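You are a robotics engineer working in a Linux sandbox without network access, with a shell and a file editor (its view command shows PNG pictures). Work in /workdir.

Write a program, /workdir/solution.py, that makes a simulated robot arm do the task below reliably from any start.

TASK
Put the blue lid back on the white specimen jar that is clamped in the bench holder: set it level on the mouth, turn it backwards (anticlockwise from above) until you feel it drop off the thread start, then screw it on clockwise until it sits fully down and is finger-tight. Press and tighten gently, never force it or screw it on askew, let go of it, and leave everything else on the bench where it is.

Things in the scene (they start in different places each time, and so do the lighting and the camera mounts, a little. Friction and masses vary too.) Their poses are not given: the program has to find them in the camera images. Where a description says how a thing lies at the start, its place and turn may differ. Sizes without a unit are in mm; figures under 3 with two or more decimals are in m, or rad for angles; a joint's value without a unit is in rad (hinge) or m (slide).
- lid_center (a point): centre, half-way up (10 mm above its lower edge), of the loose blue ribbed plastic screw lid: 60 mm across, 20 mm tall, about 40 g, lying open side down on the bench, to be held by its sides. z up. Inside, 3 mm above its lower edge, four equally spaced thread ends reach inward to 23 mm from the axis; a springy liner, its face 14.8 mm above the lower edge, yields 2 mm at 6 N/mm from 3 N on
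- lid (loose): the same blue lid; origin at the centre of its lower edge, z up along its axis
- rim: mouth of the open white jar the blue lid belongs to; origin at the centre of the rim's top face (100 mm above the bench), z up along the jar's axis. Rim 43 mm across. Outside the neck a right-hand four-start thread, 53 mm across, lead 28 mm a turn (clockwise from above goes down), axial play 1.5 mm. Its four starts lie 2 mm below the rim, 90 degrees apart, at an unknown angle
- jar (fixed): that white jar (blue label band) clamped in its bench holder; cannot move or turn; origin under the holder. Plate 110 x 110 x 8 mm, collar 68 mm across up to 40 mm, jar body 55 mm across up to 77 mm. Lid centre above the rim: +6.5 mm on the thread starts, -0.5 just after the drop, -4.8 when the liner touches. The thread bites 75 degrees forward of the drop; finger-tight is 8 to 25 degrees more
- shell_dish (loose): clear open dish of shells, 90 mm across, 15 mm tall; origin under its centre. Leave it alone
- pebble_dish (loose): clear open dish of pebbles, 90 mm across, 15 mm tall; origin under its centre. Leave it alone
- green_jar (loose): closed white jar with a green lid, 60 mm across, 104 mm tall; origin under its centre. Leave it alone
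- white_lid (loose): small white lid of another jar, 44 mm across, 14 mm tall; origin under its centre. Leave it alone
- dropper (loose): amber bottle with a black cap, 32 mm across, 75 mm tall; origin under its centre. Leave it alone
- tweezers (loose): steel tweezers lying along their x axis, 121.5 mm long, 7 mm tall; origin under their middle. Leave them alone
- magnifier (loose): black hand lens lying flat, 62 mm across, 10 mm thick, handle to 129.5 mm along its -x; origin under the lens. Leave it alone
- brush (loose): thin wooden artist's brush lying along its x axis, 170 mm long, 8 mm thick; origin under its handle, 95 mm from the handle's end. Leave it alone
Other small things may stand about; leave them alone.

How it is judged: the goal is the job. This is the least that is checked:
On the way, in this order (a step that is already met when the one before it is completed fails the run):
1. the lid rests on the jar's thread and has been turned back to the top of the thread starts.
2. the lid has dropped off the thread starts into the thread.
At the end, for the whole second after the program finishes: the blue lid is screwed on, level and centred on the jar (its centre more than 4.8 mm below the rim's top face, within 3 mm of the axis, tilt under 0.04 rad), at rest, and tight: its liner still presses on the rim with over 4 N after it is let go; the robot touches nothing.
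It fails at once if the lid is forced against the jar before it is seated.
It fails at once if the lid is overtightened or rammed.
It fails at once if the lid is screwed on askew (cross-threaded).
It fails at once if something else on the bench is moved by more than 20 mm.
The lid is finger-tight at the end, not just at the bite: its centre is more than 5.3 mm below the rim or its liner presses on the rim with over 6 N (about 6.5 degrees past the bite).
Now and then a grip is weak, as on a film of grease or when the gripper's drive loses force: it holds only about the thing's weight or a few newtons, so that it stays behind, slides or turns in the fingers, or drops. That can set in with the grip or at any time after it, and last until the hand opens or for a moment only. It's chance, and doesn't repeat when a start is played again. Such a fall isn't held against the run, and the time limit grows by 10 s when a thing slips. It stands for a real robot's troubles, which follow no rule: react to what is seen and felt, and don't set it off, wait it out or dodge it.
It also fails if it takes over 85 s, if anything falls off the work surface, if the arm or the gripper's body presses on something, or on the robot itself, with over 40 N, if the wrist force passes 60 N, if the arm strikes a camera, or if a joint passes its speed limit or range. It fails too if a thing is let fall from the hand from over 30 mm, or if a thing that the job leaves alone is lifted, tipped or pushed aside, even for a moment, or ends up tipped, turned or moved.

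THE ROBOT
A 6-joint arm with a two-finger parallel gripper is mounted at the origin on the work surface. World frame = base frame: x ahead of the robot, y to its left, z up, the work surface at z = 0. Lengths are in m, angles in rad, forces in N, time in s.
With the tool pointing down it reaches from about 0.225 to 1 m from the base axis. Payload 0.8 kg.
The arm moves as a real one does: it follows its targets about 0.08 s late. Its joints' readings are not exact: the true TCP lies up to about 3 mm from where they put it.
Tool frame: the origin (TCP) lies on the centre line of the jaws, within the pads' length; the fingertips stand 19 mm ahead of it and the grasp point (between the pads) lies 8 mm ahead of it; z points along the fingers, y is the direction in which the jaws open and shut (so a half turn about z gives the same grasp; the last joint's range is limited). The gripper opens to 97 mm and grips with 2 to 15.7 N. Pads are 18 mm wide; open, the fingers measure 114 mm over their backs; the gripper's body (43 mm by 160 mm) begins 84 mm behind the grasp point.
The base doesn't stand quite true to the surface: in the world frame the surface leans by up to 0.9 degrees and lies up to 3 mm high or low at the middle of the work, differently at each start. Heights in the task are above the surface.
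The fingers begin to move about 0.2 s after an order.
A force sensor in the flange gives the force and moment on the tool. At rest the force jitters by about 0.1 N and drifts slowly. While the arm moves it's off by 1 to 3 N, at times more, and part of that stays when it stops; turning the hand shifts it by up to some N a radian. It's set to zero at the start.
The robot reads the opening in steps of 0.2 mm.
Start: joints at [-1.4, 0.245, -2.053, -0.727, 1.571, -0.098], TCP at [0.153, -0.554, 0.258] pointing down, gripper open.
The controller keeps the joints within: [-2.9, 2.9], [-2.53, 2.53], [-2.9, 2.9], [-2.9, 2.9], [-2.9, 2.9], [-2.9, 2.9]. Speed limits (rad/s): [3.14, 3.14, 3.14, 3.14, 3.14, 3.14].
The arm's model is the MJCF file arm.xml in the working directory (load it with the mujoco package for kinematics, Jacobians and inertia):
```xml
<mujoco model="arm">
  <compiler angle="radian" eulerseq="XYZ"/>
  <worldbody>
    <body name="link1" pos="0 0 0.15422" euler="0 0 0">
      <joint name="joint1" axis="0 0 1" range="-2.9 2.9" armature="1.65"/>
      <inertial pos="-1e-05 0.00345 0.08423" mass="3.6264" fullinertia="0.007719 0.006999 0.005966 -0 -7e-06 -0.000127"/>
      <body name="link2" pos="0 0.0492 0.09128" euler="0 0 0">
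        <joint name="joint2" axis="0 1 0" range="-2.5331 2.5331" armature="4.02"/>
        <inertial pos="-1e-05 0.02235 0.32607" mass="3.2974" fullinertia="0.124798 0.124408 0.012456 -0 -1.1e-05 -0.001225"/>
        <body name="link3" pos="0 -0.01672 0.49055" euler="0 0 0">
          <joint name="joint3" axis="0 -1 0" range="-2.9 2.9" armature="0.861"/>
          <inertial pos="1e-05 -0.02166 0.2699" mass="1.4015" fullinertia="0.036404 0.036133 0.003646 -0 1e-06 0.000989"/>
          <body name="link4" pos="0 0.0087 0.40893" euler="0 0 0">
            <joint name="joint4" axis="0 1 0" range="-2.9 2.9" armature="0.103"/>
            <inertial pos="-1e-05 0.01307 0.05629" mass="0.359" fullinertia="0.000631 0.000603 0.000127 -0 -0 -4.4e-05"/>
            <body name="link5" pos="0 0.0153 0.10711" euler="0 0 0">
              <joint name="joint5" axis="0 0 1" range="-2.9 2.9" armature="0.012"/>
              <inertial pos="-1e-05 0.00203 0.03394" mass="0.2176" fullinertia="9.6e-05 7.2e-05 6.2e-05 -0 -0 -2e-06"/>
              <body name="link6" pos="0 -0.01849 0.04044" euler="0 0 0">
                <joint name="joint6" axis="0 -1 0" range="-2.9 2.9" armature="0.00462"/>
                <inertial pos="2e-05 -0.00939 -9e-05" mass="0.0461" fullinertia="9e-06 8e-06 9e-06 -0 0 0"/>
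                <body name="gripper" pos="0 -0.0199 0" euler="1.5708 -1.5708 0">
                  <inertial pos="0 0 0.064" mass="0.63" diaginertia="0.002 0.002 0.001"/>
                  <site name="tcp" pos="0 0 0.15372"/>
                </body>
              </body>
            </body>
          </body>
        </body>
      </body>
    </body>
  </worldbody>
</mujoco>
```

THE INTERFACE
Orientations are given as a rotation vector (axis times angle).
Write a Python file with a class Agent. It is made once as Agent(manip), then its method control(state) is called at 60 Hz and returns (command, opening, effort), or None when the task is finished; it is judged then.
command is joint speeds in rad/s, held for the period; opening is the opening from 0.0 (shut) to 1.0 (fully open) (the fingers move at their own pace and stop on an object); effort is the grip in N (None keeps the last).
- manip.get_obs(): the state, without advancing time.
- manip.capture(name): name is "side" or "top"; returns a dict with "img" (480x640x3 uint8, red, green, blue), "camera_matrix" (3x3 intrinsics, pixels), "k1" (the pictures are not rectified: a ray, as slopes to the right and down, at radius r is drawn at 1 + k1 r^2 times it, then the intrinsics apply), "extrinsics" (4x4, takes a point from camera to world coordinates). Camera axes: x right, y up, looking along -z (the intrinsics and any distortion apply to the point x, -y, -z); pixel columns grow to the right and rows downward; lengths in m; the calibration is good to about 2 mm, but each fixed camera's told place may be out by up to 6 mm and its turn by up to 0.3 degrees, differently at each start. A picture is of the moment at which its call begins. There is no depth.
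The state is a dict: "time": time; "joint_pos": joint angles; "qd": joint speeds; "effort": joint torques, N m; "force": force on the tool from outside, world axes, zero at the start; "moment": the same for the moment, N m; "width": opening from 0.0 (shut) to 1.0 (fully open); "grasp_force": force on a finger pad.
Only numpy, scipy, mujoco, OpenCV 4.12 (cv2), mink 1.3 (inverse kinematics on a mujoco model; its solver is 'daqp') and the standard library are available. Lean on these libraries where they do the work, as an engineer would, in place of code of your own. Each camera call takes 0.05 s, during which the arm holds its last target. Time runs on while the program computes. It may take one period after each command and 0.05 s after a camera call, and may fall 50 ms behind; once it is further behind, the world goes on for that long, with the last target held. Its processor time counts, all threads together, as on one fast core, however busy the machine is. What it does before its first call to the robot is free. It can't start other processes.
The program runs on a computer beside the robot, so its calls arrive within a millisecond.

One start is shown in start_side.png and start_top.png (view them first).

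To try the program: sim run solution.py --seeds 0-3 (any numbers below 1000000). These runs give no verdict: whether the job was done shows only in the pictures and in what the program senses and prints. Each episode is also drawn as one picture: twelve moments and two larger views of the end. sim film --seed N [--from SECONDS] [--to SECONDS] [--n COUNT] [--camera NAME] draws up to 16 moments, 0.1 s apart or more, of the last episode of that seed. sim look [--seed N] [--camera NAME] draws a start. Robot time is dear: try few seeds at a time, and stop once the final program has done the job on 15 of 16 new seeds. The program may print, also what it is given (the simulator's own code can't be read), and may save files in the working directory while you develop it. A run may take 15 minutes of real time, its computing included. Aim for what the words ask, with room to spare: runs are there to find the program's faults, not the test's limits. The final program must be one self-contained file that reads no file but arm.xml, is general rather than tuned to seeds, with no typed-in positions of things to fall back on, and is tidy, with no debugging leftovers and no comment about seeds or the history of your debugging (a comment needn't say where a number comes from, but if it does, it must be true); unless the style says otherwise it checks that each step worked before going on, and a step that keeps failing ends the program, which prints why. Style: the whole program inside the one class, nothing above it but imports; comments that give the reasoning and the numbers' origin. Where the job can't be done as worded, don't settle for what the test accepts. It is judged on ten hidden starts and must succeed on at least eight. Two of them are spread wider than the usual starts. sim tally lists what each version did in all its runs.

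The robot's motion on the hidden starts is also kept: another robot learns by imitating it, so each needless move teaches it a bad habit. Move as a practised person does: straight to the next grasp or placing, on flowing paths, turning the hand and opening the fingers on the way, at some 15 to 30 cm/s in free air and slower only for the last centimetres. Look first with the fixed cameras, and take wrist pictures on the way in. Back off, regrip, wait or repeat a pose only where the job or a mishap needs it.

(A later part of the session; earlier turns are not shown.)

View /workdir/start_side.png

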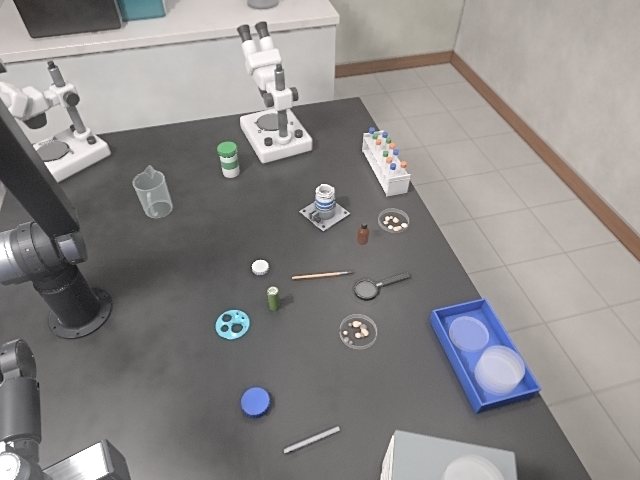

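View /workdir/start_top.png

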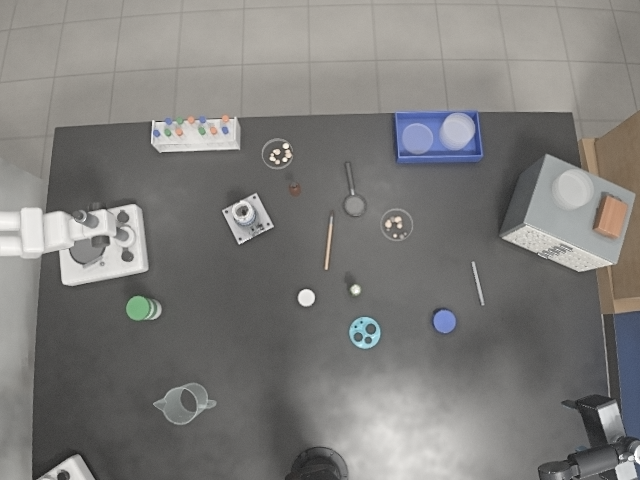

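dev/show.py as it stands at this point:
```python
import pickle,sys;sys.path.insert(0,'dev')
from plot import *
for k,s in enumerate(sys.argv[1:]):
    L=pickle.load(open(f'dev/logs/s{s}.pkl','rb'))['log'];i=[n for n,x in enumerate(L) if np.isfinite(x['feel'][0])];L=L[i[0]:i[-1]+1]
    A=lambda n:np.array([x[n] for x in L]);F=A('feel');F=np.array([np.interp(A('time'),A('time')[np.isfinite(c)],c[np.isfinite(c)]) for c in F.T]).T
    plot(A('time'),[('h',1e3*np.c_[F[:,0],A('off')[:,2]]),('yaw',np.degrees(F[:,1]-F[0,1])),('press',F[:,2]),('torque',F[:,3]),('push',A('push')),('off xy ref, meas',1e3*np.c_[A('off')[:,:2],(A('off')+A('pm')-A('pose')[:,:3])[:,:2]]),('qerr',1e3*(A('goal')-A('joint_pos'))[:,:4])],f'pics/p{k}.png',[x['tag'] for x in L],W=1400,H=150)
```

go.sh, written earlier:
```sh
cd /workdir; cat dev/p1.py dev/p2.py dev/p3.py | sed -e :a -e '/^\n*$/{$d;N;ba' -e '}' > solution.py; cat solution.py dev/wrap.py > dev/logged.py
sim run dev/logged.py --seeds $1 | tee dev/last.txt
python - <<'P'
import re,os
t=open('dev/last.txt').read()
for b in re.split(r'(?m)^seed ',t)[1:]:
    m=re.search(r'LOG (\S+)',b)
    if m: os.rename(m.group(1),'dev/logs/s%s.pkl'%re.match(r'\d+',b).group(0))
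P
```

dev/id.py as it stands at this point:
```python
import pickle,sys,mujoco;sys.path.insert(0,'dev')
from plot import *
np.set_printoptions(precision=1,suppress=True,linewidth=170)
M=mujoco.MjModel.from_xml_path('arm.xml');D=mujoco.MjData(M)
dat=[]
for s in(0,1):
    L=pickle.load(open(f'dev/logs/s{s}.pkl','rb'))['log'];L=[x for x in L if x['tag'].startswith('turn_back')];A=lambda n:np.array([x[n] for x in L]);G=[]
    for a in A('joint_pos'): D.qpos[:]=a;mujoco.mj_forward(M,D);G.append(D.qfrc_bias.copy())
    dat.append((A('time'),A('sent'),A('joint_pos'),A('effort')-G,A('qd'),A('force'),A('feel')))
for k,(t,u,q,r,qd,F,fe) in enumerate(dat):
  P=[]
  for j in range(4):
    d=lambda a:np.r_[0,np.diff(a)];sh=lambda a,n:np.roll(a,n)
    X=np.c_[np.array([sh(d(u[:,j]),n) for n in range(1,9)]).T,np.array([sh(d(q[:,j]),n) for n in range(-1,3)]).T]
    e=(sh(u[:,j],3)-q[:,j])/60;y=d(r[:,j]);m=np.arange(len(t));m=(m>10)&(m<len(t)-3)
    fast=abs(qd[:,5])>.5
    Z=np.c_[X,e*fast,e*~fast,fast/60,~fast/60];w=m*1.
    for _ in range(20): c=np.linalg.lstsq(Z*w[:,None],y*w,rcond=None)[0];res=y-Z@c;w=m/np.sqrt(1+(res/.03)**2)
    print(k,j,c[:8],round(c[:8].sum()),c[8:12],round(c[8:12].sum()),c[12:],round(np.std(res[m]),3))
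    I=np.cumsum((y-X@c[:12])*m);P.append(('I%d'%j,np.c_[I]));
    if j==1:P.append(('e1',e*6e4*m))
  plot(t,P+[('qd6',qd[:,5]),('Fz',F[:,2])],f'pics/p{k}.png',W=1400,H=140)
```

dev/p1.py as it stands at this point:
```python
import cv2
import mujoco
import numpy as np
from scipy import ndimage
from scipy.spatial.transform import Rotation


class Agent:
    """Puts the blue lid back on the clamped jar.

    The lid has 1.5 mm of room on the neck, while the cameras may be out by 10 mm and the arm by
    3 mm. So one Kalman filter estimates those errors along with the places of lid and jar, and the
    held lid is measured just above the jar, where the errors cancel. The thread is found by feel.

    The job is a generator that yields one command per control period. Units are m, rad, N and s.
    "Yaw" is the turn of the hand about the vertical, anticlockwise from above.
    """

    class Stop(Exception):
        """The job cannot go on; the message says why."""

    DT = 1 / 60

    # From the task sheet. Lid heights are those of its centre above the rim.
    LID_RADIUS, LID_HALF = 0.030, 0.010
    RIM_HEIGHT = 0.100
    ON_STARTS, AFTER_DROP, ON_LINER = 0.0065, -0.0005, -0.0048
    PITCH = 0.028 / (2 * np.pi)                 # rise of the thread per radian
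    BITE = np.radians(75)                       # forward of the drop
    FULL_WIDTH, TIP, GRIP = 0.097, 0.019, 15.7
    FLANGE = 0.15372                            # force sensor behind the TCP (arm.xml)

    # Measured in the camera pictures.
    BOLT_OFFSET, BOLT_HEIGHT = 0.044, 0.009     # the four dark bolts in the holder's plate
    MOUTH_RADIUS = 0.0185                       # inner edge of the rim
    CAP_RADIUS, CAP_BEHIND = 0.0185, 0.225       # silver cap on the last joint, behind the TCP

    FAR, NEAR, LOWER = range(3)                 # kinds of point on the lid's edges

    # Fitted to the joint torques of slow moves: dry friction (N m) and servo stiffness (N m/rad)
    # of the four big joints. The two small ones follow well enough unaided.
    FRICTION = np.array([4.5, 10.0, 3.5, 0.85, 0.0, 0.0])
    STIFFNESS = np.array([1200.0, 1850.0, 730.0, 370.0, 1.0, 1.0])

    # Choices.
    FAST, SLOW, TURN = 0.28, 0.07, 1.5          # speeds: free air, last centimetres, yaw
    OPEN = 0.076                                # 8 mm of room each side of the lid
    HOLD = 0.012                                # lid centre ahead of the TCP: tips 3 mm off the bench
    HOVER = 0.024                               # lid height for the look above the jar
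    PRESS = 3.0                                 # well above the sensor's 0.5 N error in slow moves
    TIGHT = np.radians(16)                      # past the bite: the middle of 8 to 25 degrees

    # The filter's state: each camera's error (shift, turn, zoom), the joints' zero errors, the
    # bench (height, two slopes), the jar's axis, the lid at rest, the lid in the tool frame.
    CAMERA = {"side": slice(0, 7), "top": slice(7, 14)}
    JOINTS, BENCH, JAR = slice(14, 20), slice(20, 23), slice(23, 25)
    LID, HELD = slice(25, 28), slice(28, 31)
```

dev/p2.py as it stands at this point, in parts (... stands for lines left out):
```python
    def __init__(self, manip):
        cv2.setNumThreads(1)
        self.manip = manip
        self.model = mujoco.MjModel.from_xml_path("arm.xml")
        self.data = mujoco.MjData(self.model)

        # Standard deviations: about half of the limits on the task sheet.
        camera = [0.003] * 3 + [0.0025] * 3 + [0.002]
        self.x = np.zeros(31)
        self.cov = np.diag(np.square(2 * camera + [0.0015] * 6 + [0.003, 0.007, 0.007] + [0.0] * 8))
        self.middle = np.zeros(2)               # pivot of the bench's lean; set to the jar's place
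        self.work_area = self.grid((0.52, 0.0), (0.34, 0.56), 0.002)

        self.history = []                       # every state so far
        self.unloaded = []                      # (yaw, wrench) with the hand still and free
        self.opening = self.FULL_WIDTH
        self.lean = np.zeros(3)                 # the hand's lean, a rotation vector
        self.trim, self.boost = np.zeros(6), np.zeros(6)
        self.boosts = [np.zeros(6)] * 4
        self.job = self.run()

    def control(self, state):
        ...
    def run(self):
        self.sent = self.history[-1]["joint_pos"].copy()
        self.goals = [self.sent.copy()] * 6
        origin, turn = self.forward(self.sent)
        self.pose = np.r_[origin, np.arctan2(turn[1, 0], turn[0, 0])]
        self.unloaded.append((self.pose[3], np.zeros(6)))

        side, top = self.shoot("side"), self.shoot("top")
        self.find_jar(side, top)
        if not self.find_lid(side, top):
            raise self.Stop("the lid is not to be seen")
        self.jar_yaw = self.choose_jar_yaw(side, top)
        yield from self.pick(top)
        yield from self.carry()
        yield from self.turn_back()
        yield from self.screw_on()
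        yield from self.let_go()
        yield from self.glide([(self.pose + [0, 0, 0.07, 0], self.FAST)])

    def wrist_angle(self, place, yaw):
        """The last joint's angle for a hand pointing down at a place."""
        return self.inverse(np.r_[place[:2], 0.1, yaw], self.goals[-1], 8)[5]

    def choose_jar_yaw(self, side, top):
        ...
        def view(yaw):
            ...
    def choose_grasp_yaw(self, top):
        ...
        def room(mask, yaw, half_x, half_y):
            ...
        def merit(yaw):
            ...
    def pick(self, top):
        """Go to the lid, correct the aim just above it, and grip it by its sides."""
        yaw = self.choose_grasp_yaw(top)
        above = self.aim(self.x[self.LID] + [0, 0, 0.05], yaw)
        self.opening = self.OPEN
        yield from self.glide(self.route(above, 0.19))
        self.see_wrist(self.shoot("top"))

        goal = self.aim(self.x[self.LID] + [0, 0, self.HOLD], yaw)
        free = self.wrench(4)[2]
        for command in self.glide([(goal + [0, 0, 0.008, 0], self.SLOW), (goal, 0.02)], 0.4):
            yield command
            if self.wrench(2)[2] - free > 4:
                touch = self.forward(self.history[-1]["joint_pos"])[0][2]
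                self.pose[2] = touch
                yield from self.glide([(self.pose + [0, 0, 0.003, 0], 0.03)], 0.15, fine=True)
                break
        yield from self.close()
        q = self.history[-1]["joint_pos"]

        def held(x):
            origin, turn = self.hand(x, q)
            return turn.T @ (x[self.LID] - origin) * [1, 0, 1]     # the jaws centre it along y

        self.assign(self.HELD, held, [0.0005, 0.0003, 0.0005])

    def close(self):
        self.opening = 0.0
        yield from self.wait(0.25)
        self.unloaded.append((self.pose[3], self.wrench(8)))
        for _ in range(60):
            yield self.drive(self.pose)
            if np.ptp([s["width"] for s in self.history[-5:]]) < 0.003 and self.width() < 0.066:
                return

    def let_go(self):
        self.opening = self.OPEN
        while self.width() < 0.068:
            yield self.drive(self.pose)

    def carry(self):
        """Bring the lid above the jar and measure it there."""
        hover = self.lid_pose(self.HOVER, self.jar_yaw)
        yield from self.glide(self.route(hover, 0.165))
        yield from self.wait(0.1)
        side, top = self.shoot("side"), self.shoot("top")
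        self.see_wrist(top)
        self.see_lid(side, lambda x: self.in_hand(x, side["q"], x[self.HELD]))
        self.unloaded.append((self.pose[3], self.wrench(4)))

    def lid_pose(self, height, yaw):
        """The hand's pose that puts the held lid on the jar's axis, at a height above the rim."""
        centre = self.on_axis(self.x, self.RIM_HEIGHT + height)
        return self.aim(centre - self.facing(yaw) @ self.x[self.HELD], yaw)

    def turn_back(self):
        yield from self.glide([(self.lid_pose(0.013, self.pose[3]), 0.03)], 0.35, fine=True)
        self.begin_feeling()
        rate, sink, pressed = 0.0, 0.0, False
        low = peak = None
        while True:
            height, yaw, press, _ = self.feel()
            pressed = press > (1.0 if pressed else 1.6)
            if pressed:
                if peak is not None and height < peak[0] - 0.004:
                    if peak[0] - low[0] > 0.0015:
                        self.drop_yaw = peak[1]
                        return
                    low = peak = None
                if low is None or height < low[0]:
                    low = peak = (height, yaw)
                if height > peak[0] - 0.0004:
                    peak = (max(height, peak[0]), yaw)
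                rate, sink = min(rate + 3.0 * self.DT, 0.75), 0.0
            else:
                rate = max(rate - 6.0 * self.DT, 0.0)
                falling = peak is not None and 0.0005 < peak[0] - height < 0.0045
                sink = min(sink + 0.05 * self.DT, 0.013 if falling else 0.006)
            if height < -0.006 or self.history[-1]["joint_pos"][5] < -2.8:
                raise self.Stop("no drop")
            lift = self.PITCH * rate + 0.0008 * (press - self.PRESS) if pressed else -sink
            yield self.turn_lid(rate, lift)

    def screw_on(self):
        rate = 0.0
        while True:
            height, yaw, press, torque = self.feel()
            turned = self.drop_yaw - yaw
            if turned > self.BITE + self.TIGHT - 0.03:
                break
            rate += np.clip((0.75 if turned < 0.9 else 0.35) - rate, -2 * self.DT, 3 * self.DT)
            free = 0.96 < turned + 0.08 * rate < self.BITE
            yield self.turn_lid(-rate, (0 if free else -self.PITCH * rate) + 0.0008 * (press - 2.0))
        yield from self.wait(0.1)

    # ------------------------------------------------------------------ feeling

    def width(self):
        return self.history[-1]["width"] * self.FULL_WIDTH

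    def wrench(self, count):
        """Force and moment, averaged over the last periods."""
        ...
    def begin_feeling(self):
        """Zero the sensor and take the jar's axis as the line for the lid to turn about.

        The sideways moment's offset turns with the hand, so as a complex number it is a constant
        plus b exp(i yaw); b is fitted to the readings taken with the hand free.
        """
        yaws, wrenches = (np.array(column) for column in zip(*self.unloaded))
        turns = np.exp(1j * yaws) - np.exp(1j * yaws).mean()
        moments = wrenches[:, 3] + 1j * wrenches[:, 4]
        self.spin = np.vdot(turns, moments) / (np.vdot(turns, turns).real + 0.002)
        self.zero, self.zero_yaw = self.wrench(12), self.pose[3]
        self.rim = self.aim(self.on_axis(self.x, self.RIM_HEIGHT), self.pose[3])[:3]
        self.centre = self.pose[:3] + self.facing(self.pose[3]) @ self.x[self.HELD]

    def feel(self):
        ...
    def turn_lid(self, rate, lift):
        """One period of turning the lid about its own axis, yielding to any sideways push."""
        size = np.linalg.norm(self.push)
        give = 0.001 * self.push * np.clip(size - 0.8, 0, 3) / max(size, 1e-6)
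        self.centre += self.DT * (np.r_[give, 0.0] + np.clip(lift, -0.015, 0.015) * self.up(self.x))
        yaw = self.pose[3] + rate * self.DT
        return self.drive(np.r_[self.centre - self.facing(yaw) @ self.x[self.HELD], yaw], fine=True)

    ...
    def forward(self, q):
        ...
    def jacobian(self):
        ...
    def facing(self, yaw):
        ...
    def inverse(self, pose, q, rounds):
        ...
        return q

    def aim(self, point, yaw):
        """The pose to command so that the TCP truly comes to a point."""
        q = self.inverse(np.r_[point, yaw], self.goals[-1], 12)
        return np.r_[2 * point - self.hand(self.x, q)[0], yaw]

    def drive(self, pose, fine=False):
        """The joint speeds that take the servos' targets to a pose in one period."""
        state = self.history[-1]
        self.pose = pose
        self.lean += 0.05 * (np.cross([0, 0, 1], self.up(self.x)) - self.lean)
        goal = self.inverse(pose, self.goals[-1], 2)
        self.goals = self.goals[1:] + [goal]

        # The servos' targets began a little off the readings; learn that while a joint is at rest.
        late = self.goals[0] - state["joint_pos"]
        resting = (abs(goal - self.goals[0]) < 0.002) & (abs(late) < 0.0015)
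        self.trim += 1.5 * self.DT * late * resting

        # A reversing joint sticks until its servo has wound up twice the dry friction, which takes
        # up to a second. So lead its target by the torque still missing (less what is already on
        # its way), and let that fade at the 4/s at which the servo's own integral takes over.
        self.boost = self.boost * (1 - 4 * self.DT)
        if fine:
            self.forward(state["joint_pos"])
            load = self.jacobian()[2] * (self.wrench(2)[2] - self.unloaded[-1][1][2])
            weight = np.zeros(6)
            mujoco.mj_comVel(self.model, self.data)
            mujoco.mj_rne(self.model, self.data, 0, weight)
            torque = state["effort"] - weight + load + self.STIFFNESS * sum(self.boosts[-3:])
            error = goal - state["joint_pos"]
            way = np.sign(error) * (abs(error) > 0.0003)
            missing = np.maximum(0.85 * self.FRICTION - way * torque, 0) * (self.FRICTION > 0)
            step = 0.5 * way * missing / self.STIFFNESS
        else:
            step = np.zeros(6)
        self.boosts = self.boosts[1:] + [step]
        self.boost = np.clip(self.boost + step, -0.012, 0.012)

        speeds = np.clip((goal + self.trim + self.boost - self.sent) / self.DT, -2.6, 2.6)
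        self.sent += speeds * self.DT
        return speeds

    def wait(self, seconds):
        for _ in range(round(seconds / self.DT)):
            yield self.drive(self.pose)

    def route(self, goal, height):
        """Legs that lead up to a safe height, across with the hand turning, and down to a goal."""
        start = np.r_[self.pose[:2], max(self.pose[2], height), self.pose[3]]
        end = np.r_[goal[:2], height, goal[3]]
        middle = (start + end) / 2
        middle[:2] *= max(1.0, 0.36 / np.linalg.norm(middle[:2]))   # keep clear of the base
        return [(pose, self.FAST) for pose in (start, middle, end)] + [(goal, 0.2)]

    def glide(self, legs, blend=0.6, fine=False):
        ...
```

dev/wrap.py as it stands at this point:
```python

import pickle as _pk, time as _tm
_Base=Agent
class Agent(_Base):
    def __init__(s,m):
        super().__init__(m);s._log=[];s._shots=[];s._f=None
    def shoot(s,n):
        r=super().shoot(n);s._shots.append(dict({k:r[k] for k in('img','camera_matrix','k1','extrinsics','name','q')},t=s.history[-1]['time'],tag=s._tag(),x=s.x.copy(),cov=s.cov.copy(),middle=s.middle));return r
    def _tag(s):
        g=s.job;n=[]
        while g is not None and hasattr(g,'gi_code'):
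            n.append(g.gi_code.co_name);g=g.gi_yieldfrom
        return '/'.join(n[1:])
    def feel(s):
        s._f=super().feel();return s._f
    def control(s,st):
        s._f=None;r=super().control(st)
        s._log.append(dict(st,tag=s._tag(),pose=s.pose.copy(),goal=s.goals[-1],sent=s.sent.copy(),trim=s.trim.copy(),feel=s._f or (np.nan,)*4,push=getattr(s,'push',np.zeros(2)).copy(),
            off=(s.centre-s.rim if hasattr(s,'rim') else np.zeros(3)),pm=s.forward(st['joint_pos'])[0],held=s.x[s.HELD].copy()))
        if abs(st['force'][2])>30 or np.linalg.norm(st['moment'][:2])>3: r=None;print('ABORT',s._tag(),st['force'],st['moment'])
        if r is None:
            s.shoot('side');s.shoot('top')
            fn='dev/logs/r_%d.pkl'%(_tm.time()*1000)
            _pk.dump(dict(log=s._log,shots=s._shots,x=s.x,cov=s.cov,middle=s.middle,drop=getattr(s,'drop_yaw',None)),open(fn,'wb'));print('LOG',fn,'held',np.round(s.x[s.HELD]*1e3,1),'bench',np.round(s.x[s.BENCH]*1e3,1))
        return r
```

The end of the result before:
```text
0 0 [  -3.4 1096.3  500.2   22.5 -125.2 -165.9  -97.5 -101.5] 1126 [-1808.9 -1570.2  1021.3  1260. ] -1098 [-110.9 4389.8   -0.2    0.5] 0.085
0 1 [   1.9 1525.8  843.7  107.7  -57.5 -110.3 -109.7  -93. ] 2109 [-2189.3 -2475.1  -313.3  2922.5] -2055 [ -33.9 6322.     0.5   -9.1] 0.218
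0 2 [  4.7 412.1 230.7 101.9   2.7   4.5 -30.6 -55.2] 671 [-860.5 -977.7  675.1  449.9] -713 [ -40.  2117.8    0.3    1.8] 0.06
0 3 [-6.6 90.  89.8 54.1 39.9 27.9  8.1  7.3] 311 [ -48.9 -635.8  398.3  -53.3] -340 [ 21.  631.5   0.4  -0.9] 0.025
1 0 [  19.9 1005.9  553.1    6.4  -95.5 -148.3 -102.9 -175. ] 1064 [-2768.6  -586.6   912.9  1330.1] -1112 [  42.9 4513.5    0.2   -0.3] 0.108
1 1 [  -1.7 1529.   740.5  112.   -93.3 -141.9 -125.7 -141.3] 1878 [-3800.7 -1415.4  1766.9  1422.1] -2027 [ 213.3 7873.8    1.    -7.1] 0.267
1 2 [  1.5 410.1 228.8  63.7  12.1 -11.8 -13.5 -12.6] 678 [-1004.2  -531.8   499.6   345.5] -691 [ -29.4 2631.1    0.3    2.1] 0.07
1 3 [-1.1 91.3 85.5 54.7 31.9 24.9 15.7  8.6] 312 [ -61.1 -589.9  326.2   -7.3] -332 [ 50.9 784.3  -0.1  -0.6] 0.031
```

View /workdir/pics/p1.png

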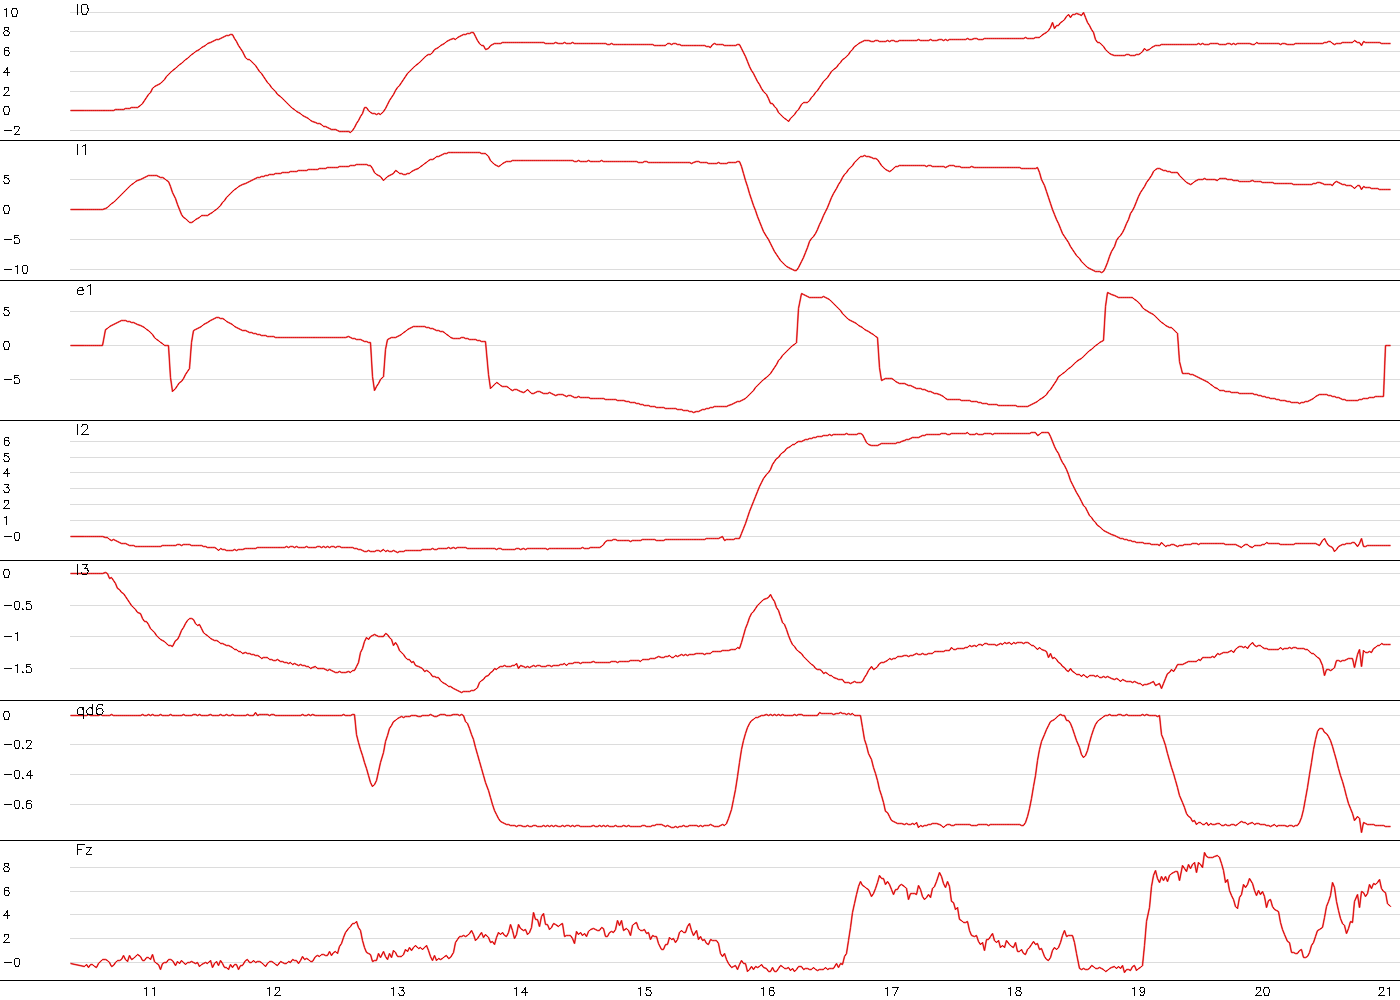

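```bash
cd /workdir; cat > dev/id2.py <<'E'
exec(open('dev/id.py').read().split("for k,(t,u")[0])
from scipy.signal import lfilter
from scipy.optimize import least_squares
np.set_printoptions(precision=3)
sh=lambda a,n:np.r_[np.repeat(a[:1],n,0),a[:len(a)-n]]
def pd(p,u,q,qd):
    a,b,c=p[:3];Kp,Kd=p[3:7]*1e3,p[7:11]*100
    ud=b*sh(u,2)+(1-b)*sh(u,3);uf=lfilter([a],[1,a-1],ud-ud[0],axis=0)+ud[0];e=uf-q
    dq=(q-sh(q,1))*60
    return Kp*e+Kd*((uf-sh(uf,1))*60-(c*qd+(1-c)*dq)),e
def res(p):
    o=[]
    for t,u,q,r,qd,F,fe in dat:
        T,e=pd(p,u[:,:4],q[:,:4],qd[:,:4]);I=r[:,:4]-T;m=(abs(qd[:,5])>.55)&(t>t[20])
        act=(abs(qd[:,5])<.2)&(t>t[20])&(F[:,2]<1.5)
        dI=I-sh(I,2);o+=[(dI[m]/[4.5,10,3.5,.85]).ravel(),((dI-p[11]*2/60*p[3:7]*1e3*(sh(e,1)+p[12:16]*1e-3))[act]/[4.5,10,3.5,.85]).ravel()]
    return np.concatenate(o)
for fixc in(None,0):
  f=(lambda p:res(p)) if fixc is None else (lambda p:res(np.r_[p[:2],0,p[3:]]))
  s=least_squares(f,np.r_[.28,.7,.5,1.1,2,.7,.34,.8,1.4,.4,.05,4,0,0,0,0],loss='soft_l1',f_scale=.02);print(s.x,np.std(s.fun))
p=s.x;p[2]=0
t,u,q,r,qd,F,fe=dat[1];I=r[:,:4]-pd(p,u[:,:4],q[:,:4],qd[:,:4])[0]
plot(t[20:],[('I',I[20:,j]) for j in range(4)],'pics/p1.png',W=1400,H=160)
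E
python dev/id2.py
```

View /workdir/pics/p1.png

```text
[ 0.254  0.531  0.039  1.141  1.942  0.726  0.369  1.     1.359  0.334  0.047  3.866 -0.014 -0.545  0.687 -0.875] 0.02926083342019192
[ 0.254  0.53   8.916  1.138  1.942  0.726  0.368  0.998  1.357  0.333  0.046  3.869 -0.014 -0.545  0.687 -0.875] 0.029378594096419606
```

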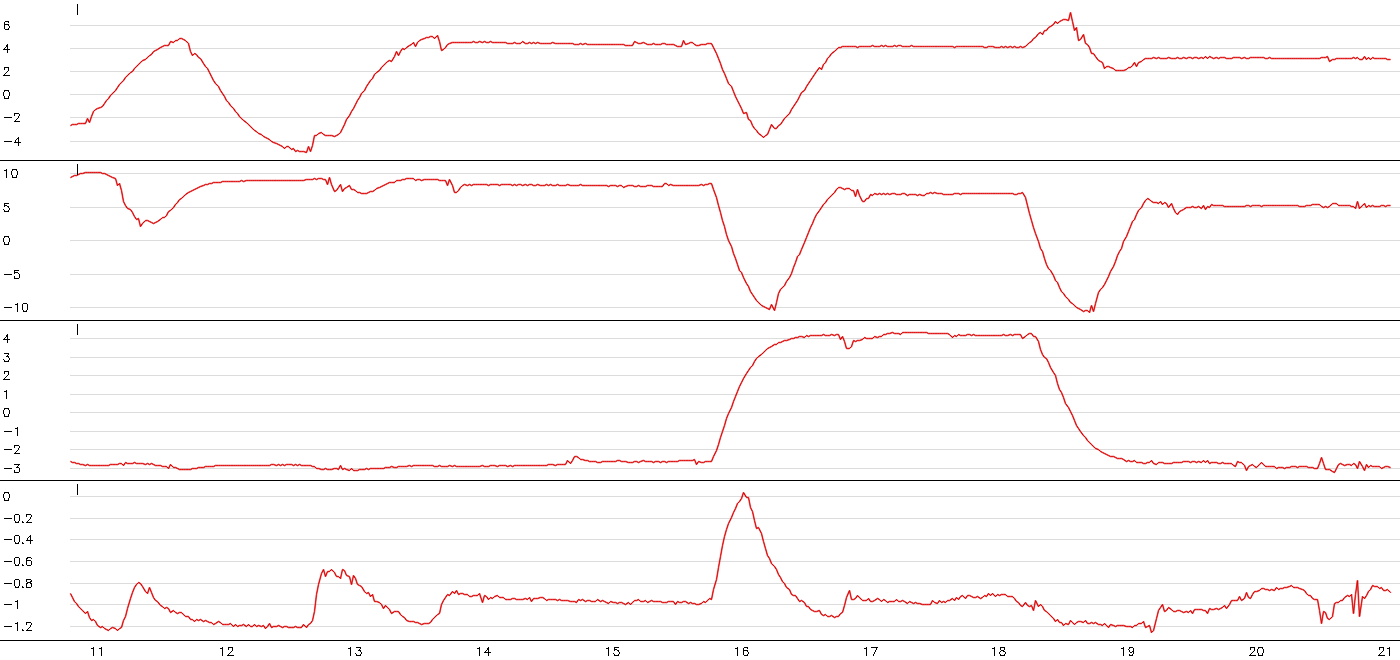

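```bash
cd /workdir; python - <<'E'
p=open('dev/p1.py').read()
a=p.index("    # Fitted to the joint torques");b=p.index("    # Choices.")
p=p[:a]+'''    # Fitted to the logged torques of the four big joints: dry friction (N m) and the servos'
    # stiffness (N m/rad) and damping (N m s/rad). The two small joints follow well enough unaided.
    FRICTION = np.array([4.5, 10.0, 3.5, 0.85])
    STIFFNESS = np.array([1140.0, 1940.0, 726.0, 368.0])
    DAMPING = np.array([100.0, 136.0, 33.0, 4.6])

'''+p[b:]
p=p.replace("HOLD = 0.012                                # lid centre ahead of the TCP: tips 3 mm","HOLD = 0.014                                # lid centre ahead of the TCP: tips 5 mm").replace("PRESS = 3.0","PRESS = 2.5")
open('dev/p1.py','w').write(p)
p=open('dev/p2.py').read()
p=p.replace('''        self.trim, self.boost = np.zeros(6), np.zeros(6)
        self.boosts = [np.zeros(6)] * 4
''','''        self.lead = np.zeros(6)                 # how far the servos' targets lead the goal
''')
p=p.replace('''        self.sent = self.history[-1]["joint_pos"].copy()
        self.goals = [self.sent.copy()] * 6
        origin, turn = self.forward(self.sent)
''','''        self.goal = self.followed = self.history[-1]["joint_pos"]
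        self.targets = [self.goal] * 3
        origin, turn = self.forward(self.goal)
''').replace("self.goals[-1]","self.goal")
a=p.index("    def drive(");b=p.index("    def route(")
p=p[:a]+'''    def drive(self, pose, fine=False):
        """The joint speeds that take the servos' targets to a pose in one period.

        Left to itself, a joint that reverses slowly sticks for up to a second, while its servo's
        integral winds through twice the dry friction. In fine moves the targets therefore get a
        lead that cancels the integral and supplies the friction torque at once.
        """
        self.pose = pose
        self.lean += 0.05 * (np.cross([0, 0, 1], self.up(self.x)) - self.lean)
        goal = self.inverse(pose, self.goal, 2)
        advance, self.goal = goal - self.goal, goal
        # From the same fit: the servos follow their targets 2.5 periods late, a quarter at a time.
        step = 0.254 * ((self.targets[0] + self.targets[1]) / 2 - self.followed)
        self.followed = self.followed + step

        if fine:
            before, state = self.history[-2:]
            q = state["joint_pos"]
            speed = (q - before["joint_pos"]) / (state["time"] - before["time"])
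            weight = np.zeros(6)
            self.forward(q)
            mujoco.mj_comPos(self.model, self.data)
            mujoco.mj_rne(self.model, self.data, 0, weight)
            integral = ((state["effort"] - weight)[:4] - self.STIFFNESS * (self.followed - q)[:4]
                        - self.DAMPING * (step / self.DT - speed)[:4])
            way = np.clip((goal - q + 3 * advance)[:4] / 0.0005, -1, 1)
            friction = self.FRICTION * np.where(abs(speed[:4]) < 0.001, 1.05, 0.95)  # more when stuck
            lead = np.clip((way * friction - integral) / self.STIFFNESS, -0.015, 0.015)
            self.lead[:4] += 0.6 * (lead - self.lead[:4])
        else:
            self.lead *= 1 - 4 * self.DT        # the integral takes over at 4/s

        speeds = np.clip((goal + self.lead - self.targets[-1]) / self.DT, -2.6, 2.6)
        self.targets = self.targets[1:] + [self.targets[-1] + speeds * self.DT]
        return speeds

    def wait(self, seconds):
        for _ in range(round(seconds / self.DT)):
            yield self.drive(self.pose, fine=True)

'''+p[b:]
a=p.index("        free = self.wrench(4)[2]");b=p.index("        yield from self.close()")
p=p[:a]+'''        self.unloaded.append((self.pose[3], self.wrench(4)))
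        free = self.wrench(4)[2]
        for command in self.glide([(goal + [0, 0, 0.005, 0], self.SLOW), (goal, 0.02)], 0.4, True):
            yield command
            if self.wrench(2)[2] - free > 4:
                self.pose[2] = self.forward(self.history[-1]["joint_pos"])[0][2] + 0.003
                break
'''+p[b:]
p=p.replace('''        self.unloaded.append((self.pose[3], self.wrench(8)))
''','').replace('''            yield self.drive(self.pose)
''','''            yield self.drive(self.pose, fine=True)
''')
p=p.replace('''                rate, sink = min(rate + 3.0 * self.DT, 0.75), 0.0
''','''                wanted = 0.75 * np.clip((7.0 - press) / 3.0, 0, 1)
                rate, sink = rate + np.clip(wanted - rate, -6 * self.DT, 2.5 * self.DT), 0.0
''').replace("0.013 if falling else 0.006","0.013 if falling else 0.005")
open('dev/p2.py','w').write(p)
w=open('dev/wrap.py').read().replace("goal=s.goals[-1],sent=s.sent.copy(),trim=s.trim.copy()","goal=s.goal,sent=s.targets[-1]")
open('dev/wrap.py','w').write(w)
E
bash dev/go.sh 0-1; python dev/show.py 0 1
```

View /workdir/pics/p0.png

View /workdir/pics/p1.png

```text
seed 0: ran (30.35 s)
  peaks (forces smoothed over 0.04 s; joint_speed as a share of its limit): {'wrist_N': 7.8, 'joint_speed': 0.24}
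  printed:
    LOG dev/logs/r_1799216686574.pkl held [ 0.5 -0.  12.9] bench [0.3 4.  6.1]
seed 1: ran (45.23 s, 0.05 s of it while the program computed)
  peaks (forces smoothed over 0.04 s; joint_speed as a share of its limit): {'wrist_N': 8.03, 'joint_speed': 0.24}
  printed:
    LOG dev/logs/r_1799216736217.pkl held [ 0.8 -0.1 15.7] bench [ 0.4 -4.5 -5.7]
seed 0 drawn, picture: /workdir/pics/film_20_0.png
seed 1 drawn, picture: /workdir/pics/film_20_1.png
2 run
```

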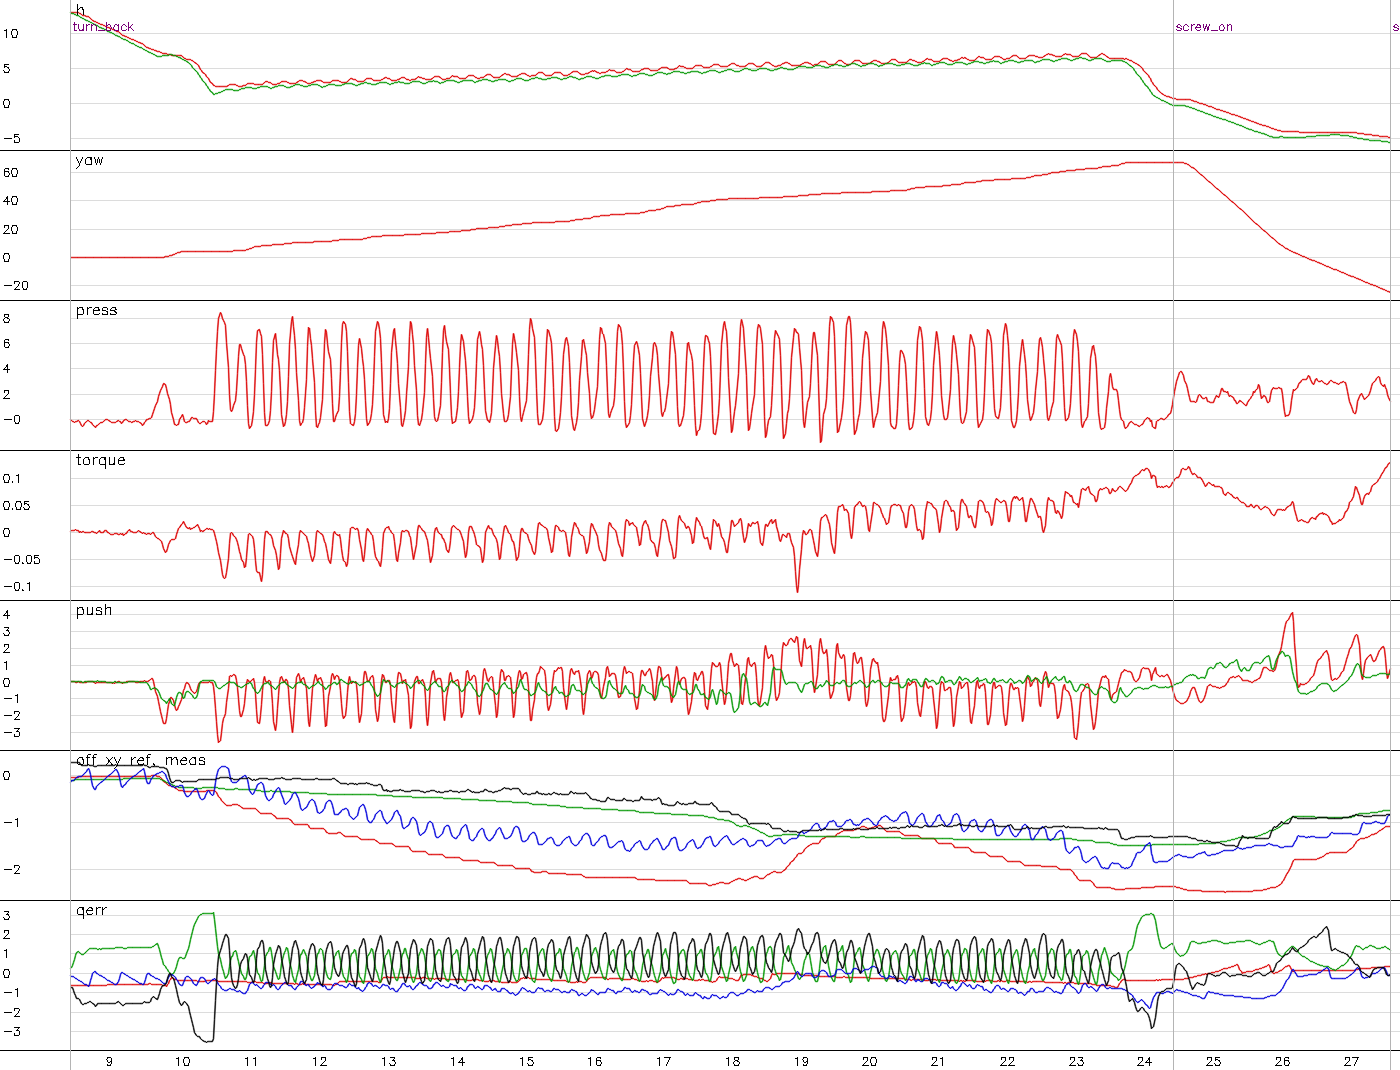

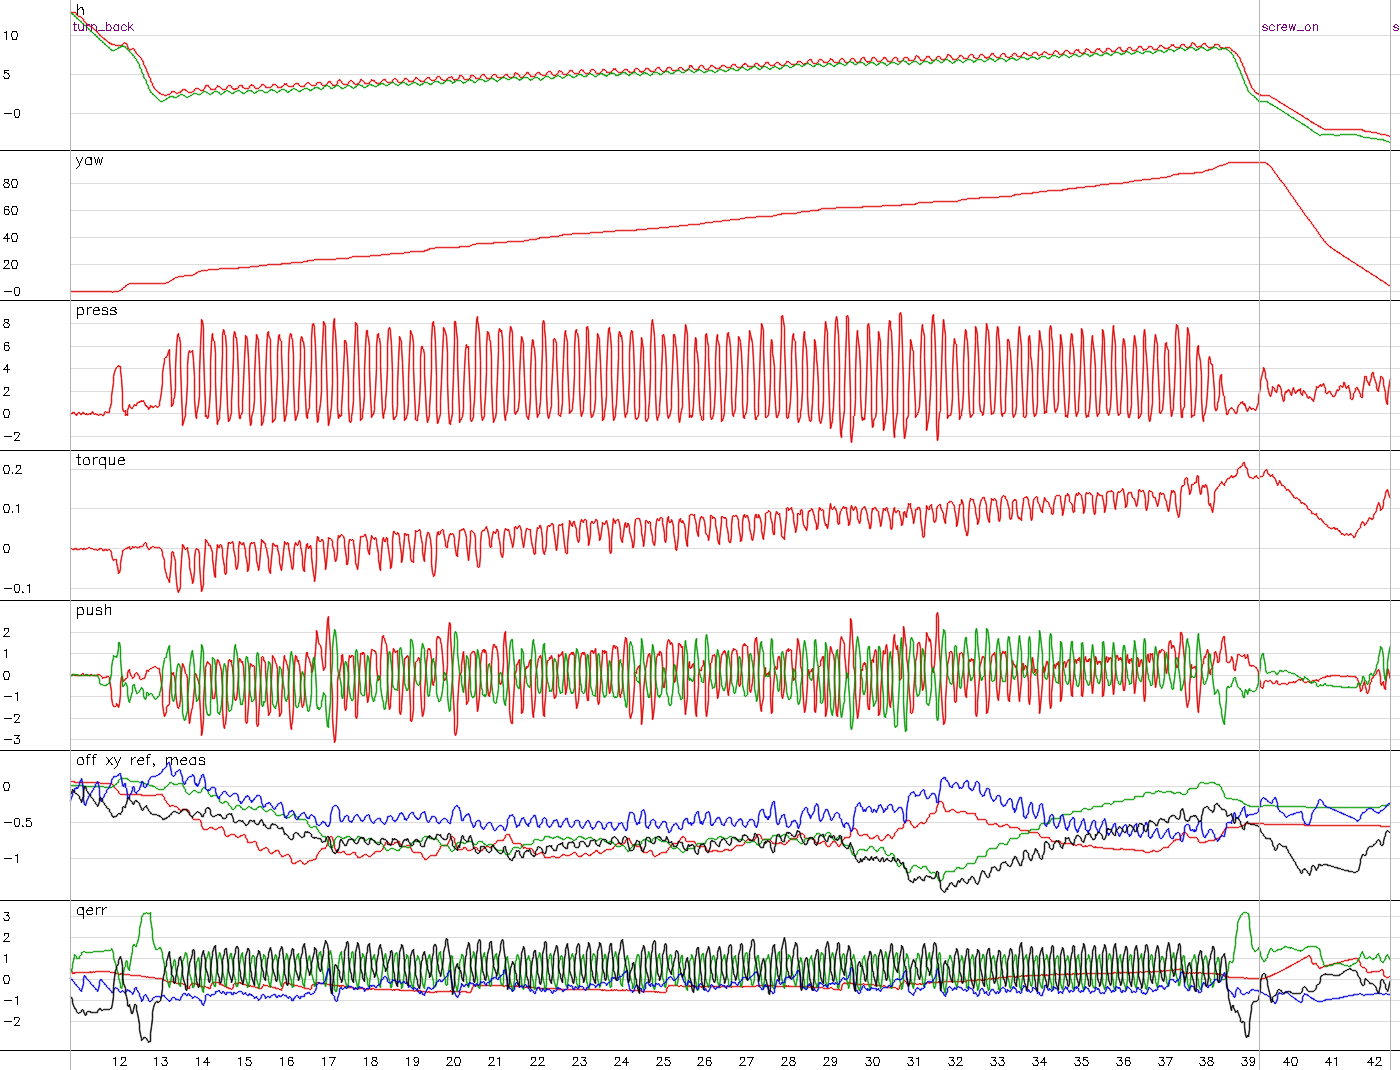

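```bash
cd /workdir; python - <<'E'
p=open('dev/p2.py').read()
a=p.index("    def turn_back(");b=p.index("    def screw_on(")
p=p[:a]+'''    def turn_back(self):
        yield from self.glide([(self.lid_pose(0.012, self.pose[3]), 0.03)], 0.35, fine=True)
        self.begin_feeling()
        yield from self.sink(None)
        while True:
            climbed, top, self.drop_yaw = yield from self.climb()
            yield from self.sink(top - 0.005)
            if top - self.feel()[0] > 0.004 and climbed > 0.0015:
                return

    def sink(self, brake):
        """Lower the lid until it bears on the jar; faster above the height brake, if given."""
        speed = 0.0
        while True:
            height, _, press, _ = self.feel()
            if press > 1.8:
                return
            if height < -0.006:
                raise self.Stop("no contact")
            wanted = 0.012 if brake is not None and height > brake + 0.0015 else 0.005
            speed += np.clip(wanted - speed, -0.06 * self.DT, 0.06 * self.DT)
            yield self.turn_lid(0.0, -speed)

    def climb(self):
        """Turn back, rising with the thread, until the lid has run off it."""
        start = top = self.feel()[:2]
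        free = 0
        while free < 12:
            height, yaw, press, _ = self.feel()
            free = free + 1 if press < 0.9 else 0
            if not free:
                top = (height, yaw)
            if self.history[-1]["joint_pos"][5] < -2.8:
                raise self.Stop("no drop")
            lift = self.PITCH * self.rate + 0.0005 * (press - self.PRESS)
            yield self.turn_lid(0.7, 0.0 if free > 2 else max(lift, 0.0))
        return top[0] - start[0], *top

'''+p[b:]
a=p.index("    def screw_on(");b=p.index("    # ------------------------------------------------------------------ feeling")
p=p[:a]+'''    def screw_on(self):
        while True:
            height, yaw, press, torque = self.feel()
            turned = self.drop_yaw - yaw
            if turned > self.BITE + self.TIGHT - 0.03:
                break
            free = 0.96 < turned - 0.08 * self.rate < self.BITE
            lift = (0 if free else self.PITCH * self.rate) + 0.0005 * (press - 1.5)
            yield self.turn_lid(-0.75 if turned < 1.1 else -0.35, lift)
        self.rate = 0.0
        yield from self.wait(0.1)

'''+p[b:]
p=p.replace('''        yaw = self.pose[3] + rate * self.DT
''','''        self.rate += np.clip(rate - self.rate, -4 * self.DT, 4 * self.DT)
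        yaw = self.pose[3] + self.rate * self.DT
''').replace("        self.zero, self.zero_yaw =","        self.rate = 0.0\n        self.zero, self.zero_yaw =")
p=p.replace("advance, self.goal = goal - self.goal, goal","self.pace += 0.25 * ((goal - self.goal) / self.DT - self.pace)\n        self.goal = goal").replace("3 * advance","0.3 * self.pace")
p=p.replace("        self.job = self.run()","        self.pace = np.zeros(6)                 # the goal's joint speeds, smoothed\n        self.job = self.run()").replace("1.05, 0.95","1.0, 0.9")
open('dev/p2.py','w').write(p)
E
bash dev/go.sh 0-1; python dev/show.py 0 1
```

View /workdir/pics/p0.png

View /workdir/pics/p1.png

```text
seed 0: ran (18.58 s)
  peaks (forces smoothed over 0.04 s; joint_speed as a share of its limit): {'wrist_N': 9.41, 'joint_speed': 0.24}
  printed:
    LOG dev/logs/r_1799216869074.pkl held [ 0.3 -0.  13.1] bench [0.4 4.1 5.8]
seed 1: ran (22.5 s)
  peaks (forces smoothed over 0.04 s; joint_speed as a share of its limit): {'wrist_N': 5.76, 'joint_speed': 0.24}
  printed:
    LOG dev/logs/r_1799216874738.pkl held [ 0.2 -0.1 14.5] bench [-0.5 -4.1 -2.8]
seed 0 drawn, picture: /workdir/pics/film_22_0.png
seed 1 drawn, picture: /workdir/pics/film_22_1.png
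2 run
```

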